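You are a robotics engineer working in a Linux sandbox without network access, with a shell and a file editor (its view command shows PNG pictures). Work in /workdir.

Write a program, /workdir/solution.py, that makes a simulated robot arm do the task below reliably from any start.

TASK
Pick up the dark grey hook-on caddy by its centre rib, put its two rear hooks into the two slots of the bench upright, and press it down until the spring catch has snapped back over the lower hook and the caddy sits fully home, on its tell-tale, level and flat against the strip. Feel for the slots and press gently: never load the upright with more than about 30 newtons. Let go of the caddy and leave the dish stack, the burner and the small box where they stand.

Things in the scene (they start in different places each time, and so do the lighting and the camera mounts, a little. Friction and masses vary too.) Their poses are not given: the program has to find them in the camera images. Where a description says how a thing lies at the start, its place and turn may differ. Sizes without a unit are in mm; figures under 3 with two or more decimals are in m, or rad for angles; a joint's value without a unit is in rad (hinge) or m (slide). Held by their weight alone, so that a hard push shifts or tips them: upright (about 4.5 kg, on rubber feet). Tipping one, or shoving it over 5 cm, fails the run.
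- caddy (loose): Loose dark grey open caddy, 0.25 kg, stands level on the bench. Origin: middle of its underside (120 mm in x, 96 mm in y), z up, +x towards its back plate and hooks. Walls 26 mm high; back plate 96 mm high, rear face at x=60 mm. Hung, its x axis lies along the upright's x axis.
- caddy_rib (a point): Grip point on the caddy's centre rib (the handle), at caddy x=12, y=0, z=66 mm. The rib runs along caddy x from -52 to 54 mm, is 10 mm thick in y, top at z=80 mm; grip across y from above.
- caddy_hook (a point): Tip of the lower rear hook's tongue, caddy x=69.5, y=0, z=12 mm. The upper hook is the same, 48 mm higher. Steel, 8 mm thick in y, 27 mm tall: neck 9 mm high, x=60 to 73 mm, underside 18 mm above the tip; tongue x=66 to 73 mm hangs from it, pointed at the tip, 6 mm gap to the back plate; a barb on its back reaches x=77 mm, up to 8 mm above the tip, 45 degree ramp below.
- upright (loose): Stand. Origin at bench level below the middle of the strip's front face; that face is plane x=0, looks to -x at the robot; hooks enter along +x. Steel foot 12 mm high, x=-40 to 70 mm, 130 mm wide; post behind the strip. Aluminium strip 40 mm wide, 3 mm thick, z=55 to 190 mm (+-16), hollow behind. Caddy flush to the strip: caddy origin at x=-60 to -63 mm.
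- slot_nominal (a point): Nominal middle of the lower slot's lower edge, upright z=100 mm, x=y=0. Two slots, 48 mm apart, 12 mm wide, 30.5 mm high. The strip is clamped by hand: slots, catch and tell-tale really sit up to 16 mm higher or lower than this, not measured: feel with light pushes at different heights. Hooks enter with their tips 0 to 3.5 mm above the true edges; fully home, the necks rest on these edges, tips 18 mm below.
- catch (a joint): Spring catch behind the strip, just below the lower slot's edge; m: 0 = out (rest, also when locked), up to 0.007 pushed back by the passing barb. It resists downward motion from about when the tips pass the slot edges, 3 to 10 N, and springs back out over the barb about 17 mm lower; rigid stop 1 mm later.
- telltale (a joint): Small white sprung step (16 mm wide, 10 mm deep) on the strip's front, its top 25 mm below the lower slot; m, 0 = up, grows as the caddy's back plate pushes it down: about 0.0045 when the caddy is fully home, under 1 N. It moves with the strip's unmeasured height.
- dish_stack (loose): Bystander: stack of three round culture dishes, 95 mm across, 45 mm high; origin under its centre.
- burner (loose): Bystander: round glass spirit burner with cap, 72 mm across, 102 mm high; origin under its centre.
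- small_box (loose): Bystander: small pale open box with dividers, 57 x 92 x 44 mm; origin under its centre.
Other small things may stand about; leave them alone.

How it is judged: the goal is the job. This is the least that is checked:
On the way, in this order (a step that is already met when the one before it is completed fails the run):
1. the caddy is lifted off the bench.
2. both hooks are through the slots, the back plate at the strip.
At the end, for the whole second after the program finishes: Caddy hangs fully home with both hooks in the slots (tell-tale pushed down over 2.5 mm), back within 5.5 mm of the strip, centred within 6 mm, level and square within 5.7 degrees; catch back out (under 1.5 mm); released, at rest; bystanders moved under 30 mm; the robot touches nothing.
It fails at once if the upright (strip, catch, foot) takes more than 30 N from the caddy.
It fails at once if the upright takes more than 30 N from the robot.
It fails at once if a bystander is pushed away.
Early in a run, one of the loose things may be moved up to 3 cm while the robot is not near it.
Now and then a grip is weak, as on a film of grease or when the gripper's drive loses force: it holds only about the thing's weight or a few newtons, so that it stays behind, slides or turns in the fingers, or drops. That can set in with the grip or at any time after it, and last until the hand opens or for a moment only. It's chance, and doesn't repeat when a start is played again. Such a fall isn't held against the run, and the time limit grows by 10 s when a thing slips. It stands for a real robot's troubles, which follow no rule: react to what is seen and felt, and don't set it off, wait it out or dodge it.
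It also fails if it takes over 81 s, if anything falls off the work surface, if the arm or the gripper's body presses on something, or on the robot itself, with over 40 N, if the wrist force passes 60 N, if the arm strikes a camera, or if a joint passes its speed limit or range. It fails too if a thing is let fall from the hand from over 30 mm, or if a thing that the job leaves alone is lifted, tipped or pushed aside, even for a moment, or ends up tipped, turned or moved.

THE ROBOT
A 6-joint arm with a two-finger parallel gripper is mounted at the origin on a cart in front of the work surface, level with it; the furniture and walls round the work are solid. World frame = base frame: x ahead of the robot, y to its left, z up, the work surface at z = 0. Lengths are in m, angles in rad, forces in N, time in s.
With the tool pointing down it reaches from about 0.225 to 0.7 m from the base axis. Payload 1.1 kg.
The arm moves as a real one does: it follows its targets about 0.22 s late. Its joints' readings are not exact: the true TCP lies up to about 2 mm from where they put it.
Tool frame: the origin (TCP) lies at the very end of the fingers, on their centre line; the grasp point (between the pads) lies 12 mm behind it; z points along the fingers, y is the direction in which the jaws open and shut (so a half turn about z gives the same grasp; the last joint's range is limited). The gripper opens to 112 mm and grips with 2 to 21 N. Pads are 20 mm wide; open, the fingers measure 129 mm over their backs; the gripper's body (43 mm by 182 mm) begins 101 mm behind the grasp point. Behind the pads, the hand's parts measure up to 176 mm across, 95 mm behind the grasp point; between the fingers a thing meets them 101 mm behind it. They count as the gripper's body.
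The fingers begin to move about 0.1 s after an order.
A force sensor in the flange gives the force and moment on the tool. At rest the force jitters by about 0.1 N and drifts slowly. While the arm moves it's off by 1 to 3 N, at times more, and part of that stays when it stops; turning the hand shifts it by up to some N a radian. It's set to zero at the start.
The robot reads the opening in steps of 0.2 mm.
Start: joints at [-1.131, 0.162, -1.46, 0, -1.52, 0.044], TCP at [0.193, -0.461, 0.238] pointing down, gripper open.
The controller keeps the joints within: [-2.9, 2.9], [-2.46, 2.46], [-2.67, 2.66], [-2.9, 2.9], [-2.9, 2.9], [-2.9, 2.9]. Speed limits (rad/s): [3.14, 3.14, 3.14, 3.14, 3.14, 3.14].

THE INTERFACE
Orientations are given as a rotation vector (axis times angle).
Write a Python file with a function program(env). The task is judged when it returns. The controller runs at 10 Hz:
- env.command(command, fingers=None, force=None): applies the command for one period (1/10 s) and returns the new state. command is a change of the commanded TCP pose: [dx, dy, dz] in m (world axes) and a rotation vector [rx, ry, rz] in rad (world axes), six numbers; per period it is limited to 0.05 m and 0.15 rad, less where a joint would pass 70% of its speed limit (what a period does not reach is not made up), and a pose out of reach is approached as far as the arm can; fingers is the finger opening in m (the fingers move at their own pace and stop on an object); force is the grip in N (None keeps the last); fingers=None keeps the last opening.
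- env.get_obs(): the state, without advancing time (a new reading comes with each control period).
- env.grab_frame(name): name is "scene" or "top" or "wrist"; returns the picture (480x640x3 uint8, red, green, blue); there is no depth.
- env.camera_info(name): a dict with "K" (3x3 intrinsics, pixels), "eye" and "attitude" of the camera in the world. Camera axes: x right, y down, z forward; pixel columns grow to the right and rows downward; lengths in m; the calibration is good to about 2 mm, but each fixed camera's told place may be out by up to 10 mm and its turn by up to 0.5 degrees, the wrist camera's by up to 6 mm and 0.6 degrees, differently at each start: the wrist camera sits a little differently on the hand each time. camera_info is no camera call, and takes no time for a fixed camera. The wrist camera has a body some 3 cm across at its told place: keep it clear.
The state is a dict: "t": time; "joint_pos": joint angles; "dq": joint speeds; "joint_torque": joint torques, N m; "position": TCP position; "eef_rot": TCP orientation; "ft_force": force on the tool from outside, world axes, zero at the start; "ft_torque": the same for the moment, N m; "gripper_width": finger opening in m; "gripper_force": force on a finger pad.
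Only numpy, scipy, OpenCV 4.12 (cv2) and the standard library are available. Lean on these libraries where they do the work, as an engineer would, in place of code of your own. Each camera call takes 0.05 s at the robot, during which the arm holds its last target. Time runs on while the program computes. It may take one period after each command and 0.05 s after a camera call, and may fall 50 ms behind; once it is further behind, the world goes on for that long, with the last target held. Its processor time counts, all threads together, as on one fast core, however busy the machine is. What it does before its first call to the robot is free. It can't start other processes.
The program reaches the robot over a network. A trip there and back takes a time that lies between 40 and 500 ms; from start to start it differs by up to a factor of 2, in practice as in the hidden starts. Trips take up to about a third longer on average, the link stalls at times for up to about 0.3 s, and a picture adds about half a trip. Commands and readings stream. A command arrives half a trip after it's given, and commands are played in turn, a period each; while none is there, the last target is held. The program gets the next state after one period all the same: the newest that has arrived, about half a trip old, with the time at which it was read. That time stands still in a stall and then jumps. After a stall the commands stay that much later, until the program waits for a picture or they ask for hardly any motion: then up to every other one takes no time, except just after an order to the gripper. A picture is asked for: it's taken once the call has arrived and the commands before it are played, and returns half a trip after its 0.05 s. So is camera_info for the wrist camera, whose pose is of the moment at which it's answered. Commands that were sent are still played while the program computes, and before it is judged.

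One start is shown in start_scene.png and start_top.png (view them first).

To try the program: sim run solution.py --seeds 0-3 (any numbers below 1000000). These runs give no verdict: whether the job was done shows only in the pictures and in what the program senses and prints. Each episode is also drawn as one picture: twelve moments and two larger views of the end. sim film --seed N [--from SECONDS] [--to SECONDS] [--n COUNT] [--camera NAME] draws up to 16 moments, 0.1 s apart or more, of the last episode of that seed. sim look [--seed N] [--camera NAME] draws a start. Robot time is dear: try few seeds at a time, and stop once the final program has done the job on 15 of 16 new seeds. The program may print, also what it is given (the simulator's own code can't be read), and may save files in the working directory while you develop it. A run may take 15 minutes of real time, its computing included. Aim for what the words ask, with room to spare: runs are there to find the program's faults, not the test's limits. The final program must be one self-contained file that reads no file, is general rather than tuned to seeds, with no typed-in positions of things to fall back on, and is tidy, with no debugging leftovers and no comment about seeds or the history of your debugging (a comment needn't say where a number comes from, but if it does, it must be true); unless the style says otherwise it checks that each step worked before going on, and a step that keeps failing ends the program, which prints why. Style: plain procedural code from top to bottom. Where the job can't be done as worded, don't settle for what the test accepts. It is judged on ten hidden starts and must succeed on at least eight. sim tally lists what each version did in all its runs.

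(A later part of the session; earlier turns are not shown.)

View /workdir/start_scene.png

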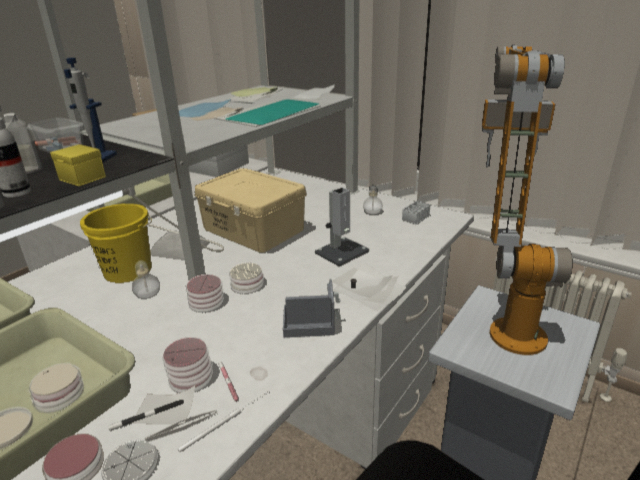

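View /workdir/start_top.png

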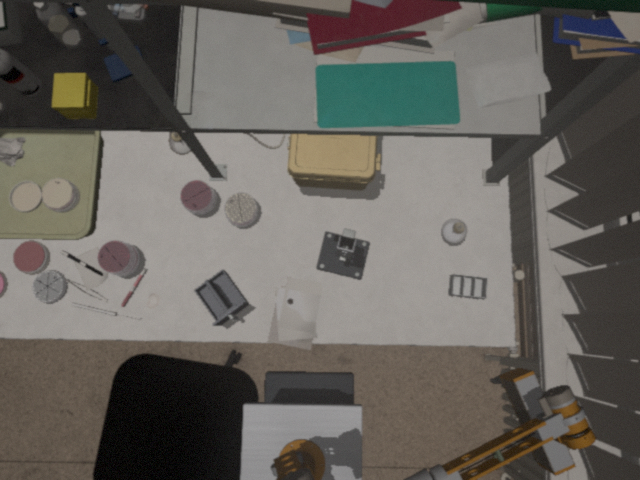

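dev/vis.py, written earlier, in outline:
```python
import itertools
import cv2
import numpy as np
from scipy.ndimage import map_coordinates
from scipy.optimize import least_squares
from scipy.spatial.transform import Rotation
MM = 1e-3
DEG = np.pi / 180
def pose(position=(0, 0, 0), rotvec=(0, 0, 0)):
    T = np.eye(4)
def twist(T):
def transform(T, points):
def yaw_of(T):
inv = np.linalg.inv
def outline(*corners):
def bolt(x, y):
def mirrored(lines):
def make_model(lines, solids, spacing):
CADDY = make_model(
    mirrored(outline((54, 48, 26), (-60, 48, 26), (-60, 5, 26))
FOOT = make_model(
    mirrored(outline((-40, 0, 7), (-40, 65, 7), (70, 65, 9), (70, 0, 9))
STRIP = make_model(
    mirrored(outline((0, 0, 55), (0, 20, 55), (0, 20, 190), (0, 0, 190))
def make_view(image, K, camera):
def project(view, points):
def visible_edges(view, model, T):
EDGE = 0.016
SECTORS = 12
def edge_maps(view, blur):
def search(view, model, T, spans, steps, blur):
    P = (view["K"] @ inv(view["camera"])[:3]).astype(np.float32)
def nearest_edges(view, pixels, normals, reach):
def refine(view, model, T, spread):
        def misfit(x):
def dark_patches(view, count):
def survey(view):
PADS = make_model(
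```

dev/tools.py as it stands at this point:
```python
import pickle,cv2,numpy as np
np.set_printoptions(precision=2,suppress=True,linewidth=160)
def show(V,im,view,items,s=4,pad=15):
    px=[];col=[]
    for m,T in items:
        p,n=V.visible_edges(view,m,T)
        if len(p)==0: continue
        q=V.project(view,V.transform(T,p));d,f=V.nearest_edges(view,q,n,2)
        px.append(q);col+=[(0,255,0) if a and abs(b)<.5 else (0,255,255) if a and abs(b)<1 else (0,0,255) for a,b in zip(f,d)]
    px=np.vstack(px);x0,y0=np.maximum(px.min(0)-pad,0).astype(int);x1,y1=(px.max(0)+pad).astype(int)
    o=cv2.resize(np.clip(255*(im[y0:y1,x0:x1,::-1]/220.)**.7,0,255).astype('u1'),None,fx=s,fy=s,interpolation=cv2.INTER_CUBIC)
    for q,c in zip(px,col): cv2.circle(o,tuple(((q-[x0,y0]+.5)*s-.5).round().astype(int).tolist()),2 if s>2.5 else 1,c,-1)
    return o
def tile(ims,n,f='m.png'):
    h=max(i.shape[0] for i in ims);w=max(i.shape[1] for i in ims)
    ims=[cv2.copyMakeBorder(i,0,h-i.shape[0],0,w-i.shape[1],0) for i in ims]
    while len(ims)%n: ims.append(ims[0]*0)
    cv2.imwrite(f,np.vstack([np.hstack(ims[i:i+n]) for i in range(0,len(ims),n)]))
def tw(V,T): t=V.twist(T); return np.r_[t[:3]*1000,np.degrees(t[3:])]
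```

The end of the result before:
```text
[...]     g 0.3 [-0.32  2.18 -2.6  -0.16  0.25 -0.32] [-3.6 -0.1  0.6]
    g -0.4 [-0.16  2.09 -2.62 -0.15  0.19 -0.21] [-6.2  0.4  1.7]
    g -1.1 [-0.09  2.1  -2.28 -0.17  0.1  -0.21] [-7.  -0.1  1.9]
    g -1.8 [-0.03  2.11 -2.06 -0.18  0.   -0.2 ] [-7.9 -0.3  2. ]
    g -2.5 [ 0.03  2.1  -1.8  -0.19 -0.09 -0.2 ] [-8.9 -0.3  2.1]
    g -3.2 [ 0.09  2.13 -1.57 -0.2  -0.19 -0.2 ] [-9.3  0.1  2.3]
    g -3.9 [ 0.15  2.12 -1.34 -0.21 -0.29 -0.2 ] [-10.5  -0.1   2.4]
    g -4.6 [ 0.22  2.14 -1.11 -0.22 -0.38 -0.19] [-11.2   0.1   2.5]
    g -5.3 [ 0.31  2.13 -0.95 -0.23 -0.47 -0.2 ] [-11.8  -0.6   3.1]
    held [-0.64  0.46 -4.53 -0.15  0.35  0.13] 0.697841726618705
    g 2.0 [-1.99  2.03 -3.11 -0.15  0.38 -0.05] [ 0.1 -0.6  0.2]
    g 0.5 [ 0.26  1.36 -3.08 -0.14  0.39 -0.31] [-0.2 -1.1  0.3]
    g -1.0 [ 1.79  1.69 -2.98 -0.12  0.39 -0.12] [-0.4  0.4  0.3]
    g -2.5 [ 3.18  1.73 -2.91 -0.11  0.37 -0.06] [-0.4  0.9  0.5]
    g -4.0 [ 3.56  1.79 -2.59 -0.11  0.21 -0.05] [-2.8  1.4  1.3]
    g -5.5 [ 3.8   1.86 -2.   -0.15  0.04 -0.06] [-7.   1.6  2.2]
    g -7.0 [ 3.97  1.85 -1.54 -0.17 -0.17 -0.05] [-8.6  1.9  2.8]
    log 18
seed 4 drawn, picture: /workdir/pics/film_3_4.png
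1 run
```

```bash
cd /workdir; cat > dev/log.py <<'E'
import sys,pickle,numpy as np
np.set_printoptions(precision=1,suppress=True,linewidth=170)
L=pickle.load(open(f'd/run{sys.argv[1]}.pk','rb'));a,b,k=(float(x) for x in sys.argv[2:5])
p=np.array([.193,-.461,.238])
for i,(c,fi,fo,o) in enumerate(L['obs']):
    p=p+c[:3]
    if a<=o['t']<=b and i%k==0: print(f"{o['t']:.2f}",p*1000,(o['position']-p)*1000,o['ft_force'],f"{o['gripper_width']*1000:.1f} {o['gripper_force']:.1f}",np.round(o['ft_torque'],2).tolist())
E
python3 dev/log.py 18 0 24 2
cat > dev/t3.py <<'E'
import sys,time;sys.path.insert(0,'dev')
import vis as V;from vis import *;from tools import *
L=pickle.load(open('d/run18.pk','rb'))
tile([f[1][...,::-1] for f in L['frames'][1:]],3)
E
python3 dev/t3.py
```

View /workdir/m.png

```text
1.12 [ 197.2 -455.5  237.1] [-4.6 -3.4 -1.6] [ 0.2  0.2 -0.1] 111.6 0.0 [0.0, -0.0, -0.0]
1.32 [ 218.  -428.   232.4] [-22.8 -28.2   4.4] [ 0.2 -0.4  0.2] 111.6 0.0 [-0.02, -0.0, 0.01]
1.53 [ 255.4 -378.6  224. ] [-41.8 -55.3   9.8] [-0.1 -1.1 -0.4] 111.6 0.0 [-0.01, 0.03, 0.0]
1.73 [ 297.1 -323.6  214.6] [-52.8 -68.8  12.8] [ 0.9 -1.6 -0.5] 111.6 0.0 [0.01, -0.0, 0.0]
1.93 [ 338.7 -268.6  205.3] [-54.4 -72.   13.4] [ 1.6 -1.   0.8] 111.6 0.0 [0.05, 0.03, -0.0]
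2.13 [ 380.3 -213.7  195.9] [-52.2 -69.4  12.7] [ 0.2 -0.2  0.8] 111.6 0.0 [0.07, 0.08, 0.0]
2.33 [ 421.9 -158.7  186.6] [-54.7 -72.5  12.6] [ 0.9 -0.4  0.5] 111.6 0.0 [0.07, 0.1, 0.01]
2.52 [ 459.4 -109.2  178.1] [-51.2 -67.9  11.3] [ 1.  -1.2  0.5] 111.6 0.0 [0.08, 0.14, 0.01]
2.73 [480.2 -81.7 173.5] [-33.6 -43.5   8.4] [ 2.4 -0.6  0.5] 111.6 0.0 [0.08, 0.16, 0.03]
2.92 [484.4 -76.2 172.5] [-14.8 -16.3   4.2] [ 2.2 -0.   1. ] 111.6 0.0 [0.07, 0.19, 0.03]
3.13 [484.4 -76.2 172.5] [-3.6 -2.8  1.7] [ 1.6 -0.4  0.6] 111.6 0.0 [0.05, 0.21, 0.01]
3.33 [484.4 -76.2 172.5] [-1.1 -0.9  0.8] [ 2.3 -1.2  0.8] 111.6 0.0 [0.04, 0.19, 0.01]
3.76 [484.2 -69.7 172.3] [-0.1 -7.1  0.7] [ 2.3 -0.7  0.4] 108.7 0.0 [0.05, 0.2, 0.02]
3.96 [483.2 -36.9 171. ] [ -1.  -35.2  -0.6] [ 1.5 -1.4 -0.3] 83.9 0.0 [0.05, 0.23, 0.01]
3.97 [481.4  22.2 168.8] [  0.6 -93.6   1.4] [ 1.9 -1.9 -0.4] 82.8 0.0 [0.04, 0.23, 0.01]
4.36 [479.4  87.9 166.4] [   2.7 -123.8    3.9] [ 1.7 -3.5 -0.1] 50.1 0.0 [-0.13, 0.2, -0.08]
4.56 [477.4 153.5 163.9] [   4.9 -146.2    5. ] [ 1.9 -0.5 -0.7] 50.1 0.0 [0.01, 0.16, 0.0]
4.76 [475.4 219.2 161.4] [   6.4 -151.7    5.7] [ 3.  -2.2  0.6] 50.1 0.0 [-0.0, 0.1, 0.02]
4.97 [473.4 284.8 159. ] [   7.  -150.1    6. ] [ 1.8 -0.9 -0.2] 50.1 0.0 [0.01, 0.07, 0.02]
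5.17 [472.  330.8 157.3] [   6.7 -130.6    5.5] [ 3.4 -1.  -0.4] 50.1 0.0 [-0.01, 0.0, 0.03]
5.37 [471.4 350.5 156.5] [  5.2 -85.6   3.9] [ 2.1 -0.7  0.2] 50.1 0.0 [-0.01, -0.04, 0.03]
5.56 [471.4 350.5 156.5] [  2.  -35.4   1.6] [ 3.5 -0.6 -0.3] 50.1 0.0 [-0.0, -0.08, 0.02]
5.76 [471.4 350.5 156.5] [ 1.1 -7.7  0. ] [ 3.2 -0.9 -0.1] 50.1 0.0 [0.0, -0.08, 0.02]
6.32 [470.8 353.7 148.2] [ 0.7 -3.7  8.9] [ 3.3 -1.8  0. ] 50.1 0.0 [-0.04, -0.09, 0.04]
6.53 [468.1 366.6 114.9] [  5.3 -14.2  35.7] [ 3.5 -1.1  1.1] 50.1 0.0 [-0.03, -0.09, 0.03]
6.72 [467.4 369.8 104.9] [ 3.  -7.  20.4] [ 3.2 -1.1 -0.3] 50.1 0.0 [-0.02, -0.09, 0.03]
6.92 [467.4 369.8  96.5] [-1.1  0.3 12.5] [ 3.4 -1.3  0.5] 50.1 0.0 [-0.04, -0.1, 0.03]
7.12 [467.4 369.8  81.5] [-0.7  0.7 18. ] [ 3.5 -1.4 -0. ] 50.1 0.0 [-0.03, -0.1, 0.03]
7.32 [467.4 369.8  66.5] [-0.7  0.6 19.4] [ 3.5 -1.4  0.8] 50.1 0.0 [-0.03, -0.1, 0.03]
7.52 [467.4 369.8  58.2] [-0.6  0.1 13.3] [ 2.4 -1.3  0.1] 50.1 0.0 [-0.03, -0.08, 0.03]
7.72 [467.4 369.8  56.5] [-0.3 -0.3  5.1] [ 3.5 -0.9  0.1] 50.1 0.0 [-0.02, -0.1, 0.03]
7.92 [467.4 369.8  56.5] [-0.2 -0.3  1.6] [ 3.5 -0.7  0.2] 50.1 0.0 [-0.01, -0.1, 0.03]
8.12 [467.4 369.8  56.5] [-0.1 -0.3  0.8] [ 3.5 -1.   0.3] 50.1 0.0 [-0.02, -0.1, 0.03]
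8.45 [467.4 369.8  56.5] [-0.2 -0.3  0.5] [ 3.6 -0.5  0.1] 47.1 0.0 [-0.01, -0.1, 0.03]
8.65 [467.4 369.8  56.5] [-0.2 -0.4  0.5] [ 3.7 -0.6  0.1] 22.4 0.0 [-0.01, -0.1, 0.02]
8.86 [467.4 369.8  56.5] [ 0.1 -0.2  0.5] [ 3.3 -1.7  0.2] 9.8 21.0 [0.1, -0.12, 0.03]
9.06 [467.4 369.8  56.5] [ 0.1 -0.2  0.5] [ 3.2 -1.3  0.4] 9.8 21.0 [0.11, -0.12, 0.04]
9.26 [467.4 369.8  56.5] [ 0.1 -0.2  0.5] [ 3.2 -1.4  0.7] 9.8 21.0 [0.1, -0.12, 0.03]
9.45 [467.4 369.8  56.5] [ 0.1 -0.2  0.5] [ 3.4 -1.6  0.4] 9.8 21.0 [0.11, -0.11, 0.03]
9.66 [467.4 369.8  61.8] [ 0.1 -0.2 -4.7] [ 3.6 -1.5  0.4] 9.8 21.0 [0.12, -0.14, 0.03]
9.86 [467.4 369.8  74. ] [ -1.8  -1.8 -16.5] [ 3.8 -1.2 -1.3] 9.8 21.0 [0.1, -0.26, 0.04]
10.05 [467.4 369.8  91.5] [ -4.2  -3.9 -25.7] [ 2.  -1.1 -4.1] 9.8 21.0 [-0.01, -0.07, 0.02]
10.26 [467.4 369.8 109. ] [ -0.3  -0.6 -22.7] [ 3.  -1.3 -3.1] 9.8 21.0 [-0.03, -0.06, 0.03]
10.45 [467.4 369.8 121.3] [ -1.   -1.1 -17.9] [ 3.1 -0.9 -3.5] 9.8 21.0 [-0.01, -0.08, 0.02]
10.66 [467.4 369.8 126.5] [-0.3 -0.5 -8.9] [ 3.3 -1.2 -3.4] 9.8 21.0 [-0.01, -0.09, 0.03]
10.85 [467.4 369.8 126.5] [-0.4 -0.5 -2.1] [ 3.1 -0.9 -3.3] 9.8 21.0 [-0.01, -0.07, 0.03]
11.05 [467.4 369.8 126.5] [-0.4 -0.5 -0.2] [ 3.2 -0.9 -3.1] 9.8 21.0 [-0.01, -0.08, 0.02]
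11.38 [468.  369.6 126.5] [-0.9 -0.2  0.3] [ 2.9 -0.8 -3.1] 9.8 21.0 [-0.02, -0.06, 0.02]
11.58 [471.1 368.5 126.7] [-3.4  1.   0.8] [ 2.9 -1.1 -3.5] 9.8 21.0 [-0.02, -0.06, 0.02]
11.78 [476.2 365.5 126.9] [-5.9  3.3  2.5] [ 3.2 -1.  -3.4] 9.8 21.0 [-0.02, -0.06, 0.03]
11.98 [481.5 360.4 127.3] [-6.6  5.4  1.3] [ 3.2 -0.9 -2.9] 9.8 21.0 [-0.01, -0.07, 0.02]
12.18 [486.2 353.7 127.8] [-6.3  7.5  0.2] [ 3.3 -0.6 -3. ] 9.8 21.0 [-0.0, -0.08, 0.02]
12.38 [490.4 345.3 128.3] [-5.8  9.8 -0.3] [ 3.  -0.9 -2.6] 9.8 21.0 [0.0, -0.06, 0.02]
12.58 [494.2 335.2 129. ] [-4.1 12.3 -0.9] [ 3.1 -0.8 -3.4] 9.8 21.0 [0.0, -0.06, 0.03]
12.78 [497.4 323.4 129.8] [-3.3 15.1 -0.8] [ 3.2 -1.2 -2.9] 9.8 21.0 [-0.02, -0.07, 0.04]
12.97 [500.2 309.9 130.6] [-4.1 16.1 -0.7] [ 3.1 -1.1 -2.8] 9.8 21.0 [-0.03, -0.04, 0.02]
13.18 [502.4 294.7 131.6] [-3.2 17.8 -0.6] [ 3.6 -0.9 -3. ] 9.8 21.0 [-0.01, -0.06, 0.02]
13.38 [504.1 277.8 132.6] [-2.5 20.  -0.7] [ 2.7 -0.3 -3.1] 9.8 21.0 [-0.0, -0.07, 0.02]
13.57 [505.4 259.2 133.8] [-1.9 22.8 -0.9] [ 3.2 -0.4 -3.2] 9.8 21.0 [0.0, -0.07, 0.02]
13.78 [506.1 238.9 135. ] [-1.2 24.2 -0.9] [ 2.8 -0.9 -3.1] 9.8 21.0 [-0.01, -0.06, 0.02]
13.98 [506.3 216.9 136.4] [-0.5 26.3 -1. ] [ 3.1 -0.4 -2.4] 9.8 21.0 [-0.0, -0.07, 0.02]
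14.18 [506.1 193.2 137.8] [ 0.2 28.4 -1.1] [ 3.3 -0.7 -3. ] 9.8 21.0 [0.0, -0.07, 0.02]
14.38 [505.3 167.8 139.4] [ 0.8 30.4 -1.3] [ 2.8 -0.8 -2.7] 9.8 21.0 [-0.0, -0.05, 0.02]
14.57 [504.  140.7 141. ] [ 1.5 33.6 -1.4] [ 3.  -1.  -2.8] 9.8 21.0 [-0.02, -0.06, 0.02]
14.78 [502.3 111.9 142.7] [ 2.2 34.5 -1.5] [ 3.  -1.6 -3.3] 9.8 21.0 [-0.02, -0.05, 0.03]
14.97 [500.   81.4 144.5] [ 3.  37.8 -1.7] [ 3.4 -0.8 -3.1] 9.8 21.0 [-0.01, -0.07, 0.02]
15.18 [497.2  49.2 146.5] [ 3.5 38.8 -1.7] [ 2.8 -1.3 -3.8] 9.8 21.0 [-0.01, -0.07, 0.02]
15.38 [493.9  15.3 148.5] [ 4.3 42.3 -1.9] [ 3.4 -1.2 -2.8] 9.8 21.0 [-0.01, -0.05, 0.03]
15.57 [490.2 -20.3 150.6] [ 5.3 44.5 -2. ] [ 3.  -0.6 -3. ] 9.8 21.0 [0.0, -0.06, 0.02]
15.78 [486.3 -53.8 152.6] [ 5.5 42.9 -1.9] [ 2.9 -1.4 -2.6] 9.8 21.0 [-0.02, -0.04, 0.03]
15.97 [484.  -73.  153.7] [ 3.8 26.7 -1.1] [ 2.8 -0.8 -3.5] 9.8 21.0 [-0.0, -0.06, 0.02]
16.18 [483.6 -76.9 153.9] [ 0.9  9.4 -0.4] [ 2.4 -0.8 -3.2] 9.8 21.0 [-0.04, -0.04, 0.02]
16.38 [483.6 -76.9 153.9] [-0.5  2.4 -0.4] [ 2.8 -1.3 -3.1] 9.8 21.0 [-0.04, -0.04, 0.02]
16.57 [483.6 -76.9 153.9] [-0.9  0.6 -0.4] [ 3.4 -0.8 -3. ] 9.8 21.0 [0.0, -0.06, 0.02]
17.08 [507.2 -83.3 154.6] [-21.3   5.9   1.2] [ 2.5 -0.8 -2.9] 9.8 21.0 [-0.01, 0.0, 0.02]
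17.28 [507.2 -83.3 154.6] [-5.7  3.5  1.6] [ 2.9 -1.  -2.4] 9.8 21.0 [-0.05, -0.07, 0.02]
17.48 [507.2 -83.3 154.6] [-2.  -1.2  0.7] [ 3.6 -1.  -3.1] 9.8 21.0 [-0.02, -0.09, 0.02]
17.87 [513.3 -84.7 154.6] [-6.7  1.2  0.5] [ 2.9 -1.  -2.9] 9.8 21.0 [-0.02, -0.05, 0.03]
18.07 [519.4 -86.1 154.6] [-7.   2.2  0.5] [ 2.7 -1.2 -2.9] 9.8 21.0 [-0.03, -0.04, 0.03]
18.27 [519.4 -86.1 154.6] [-1.7  1.1  0.4] [ 2.8 -1.7 -3.4] 9.8 21.0 [-0.04, -0.06, 0.02]
18.47 [519.4 -86.1 154.6] [-0.5  0.1  0.4] [ 3.  -1.2 -3.2] 9.8 21.0 [-0.03, -0.06, 0.03]
18.87 [526.7 -80.2 154.5] [-6.9 -6.3  0.6] [ 2.6 -1.5 -2.8] 9.8 21.0 [-0.03, -0.03, 0.03]
19.07 [526.7 -80.2 154.5] [-2.9 -4.9  0.5] [ 2.8 -1.1 -3. ] 9.8 21.0 [-0.01, -0.07, 0.02]
19.27 [526.7 -80.2 154.5] [-0.5  0.8  0.4] [ 3.  -1.9 -3.3] 9.8 21.0 [-0.04, -0.06, 0.03]
19.47 [526.7 -80.2 154.5] [-0.2  0.3  0.5] [ 2.9 -1.4 -2.9] 9.8 21.0 [-0.03, -0.06, 0.02]
19.68 [526.7 -80.2 154.5] [-0.2 -0.2  0.5] [ 3.1 -1.  -3. ] 9.8 21.0 [-0.02, -0.06, 0.02]
19.87 [526.7 -80.2 154.5] [-0.2 -0.2  0.5] [ 2.9 -0.9 -3. ] 9.8 21.0 [-0.02, -0.06, 0.03]
20.07 [527.6 -80.4 154.5] [-1.  -0.   0.5] [ 2.9 -1.  -2.9] 9.8 21.0 [-0.02, -0.05, 0.02]
20.27 [527.6 -80.4 154.5] [-0.6 -0.1  0.4] [ 2.9 -0.9 -3. ] 9.8 21.0 [-0.01, 0.02, 0.02]
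20.48 [527.6 -80.4 154.5] [-0.6 -0.1  0.3] [ 2.6 -0.6 -2.9] 9.8 21.0 [0.02, 0.09, 0.02]
20.68 [527.6 -80.4 154.5] [-0.5 -0.1  0.3] [ 2.2 -0.7 -2.7] 9.8 21.0 [0.02, 0.12, 0.02]
20.88 [528.3 -80.6 154.5] [-1.2  0.1  0.3] [ 2.2 -0.7 -2.8] 9.8 21.0 [0.02, 0.14, 0.02]
21.07 [528.3 -80.6 154.5] [-1.1  0.2  0.2] [ 0.8 -0.7 -2.6] 9.8 21.0 [0.06, 0.36, 0.02]
21.27 [528.3 -80.6 154.5] [-1.   0.5  0. ] [ 0.  -0.6 -2.3] 9.8 21.0 [0.08, 0.49, 0.03]
21.47 [528.3 -80.6 154.5] [-1.   0.1  0.1] [ 0.2 -0.6 -2.5] 9.8 21.0 [0.12, 0.56, 0.02]
21.67 [528.3 -80.6 154.5] [-1.  -0.1  0.1] [-0.6 -0.1 -2.4] 9.8 21.0 [0.17, 0.67, 0.04]
21.87 [529.  -80.7 154.5] [-1.7  0.1  0.1] [-1.3  0.4 -2.2] 9.8 21.0 [0.21, 0.84, 0.03]
22.07 [529.  -80.7 154.5] [-1.5  0.2  0.1] [-2.4  0.6 -1.5] 9.8 21.0 [0.34, 1.12, 0.05]
22.27 [529.  -80.7 154.5] [-1.5  0.2  0.1] [-2.7  0.8 -1.5] 9.8 21.0 [0.35, 1.17, 0.05]
22.48 [529.  -80.7 154.5] [-1.5  0.2  0.1] [-2.8  0.9 -1.6] 9.8 21.0 [0.34, 1.18, 0.05]
22.67 [529.7 -80.9 154.5] [-2.2  0.3  0.1] [-2.8  1.  -1.5] 9.8 21.0 [0.35, 1.18, 0.05]
22.87 [529.7 -80.9 154.5] [-2.2  0.3 -0.2] [-3.6  1.  -1.3] 9.8 21.0 [0.34, 1.3, 0.05]
23.07 [529.7 -80.9 154.5] [-2.1  0.3 -0.3] [-3.5  0.8 -1.5] 9.8 21.0 [0.34, 1.34, 0.04]
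23.27 [529.7 -80.9 154.5] [-2.1  0.3 -0.3] [-3.8  0.6 -1.1] 9.8 21.0 [0.35, 1.35, 0.05]
23.48 [529.7 -80.9 154.5] [-2.1  0.3 -0.3] [-3.9  0.7 -1. ] 9.8 21.0 [0.35, 1.36, 0.04]
23.68 [530.3 -81.1 154.5] [-2.8  0.5 -0.2] [-4.3  0.6 -1.3] 9.8 21.0 [0.35, 1.41, 0.03]
23.88 [530.3 -81.1 154.5] [-2.8  0.4 -0.5] [-4.5  0.8 -1. ] 9.8 21.0 [0.39, 1.46, 0.05]
```

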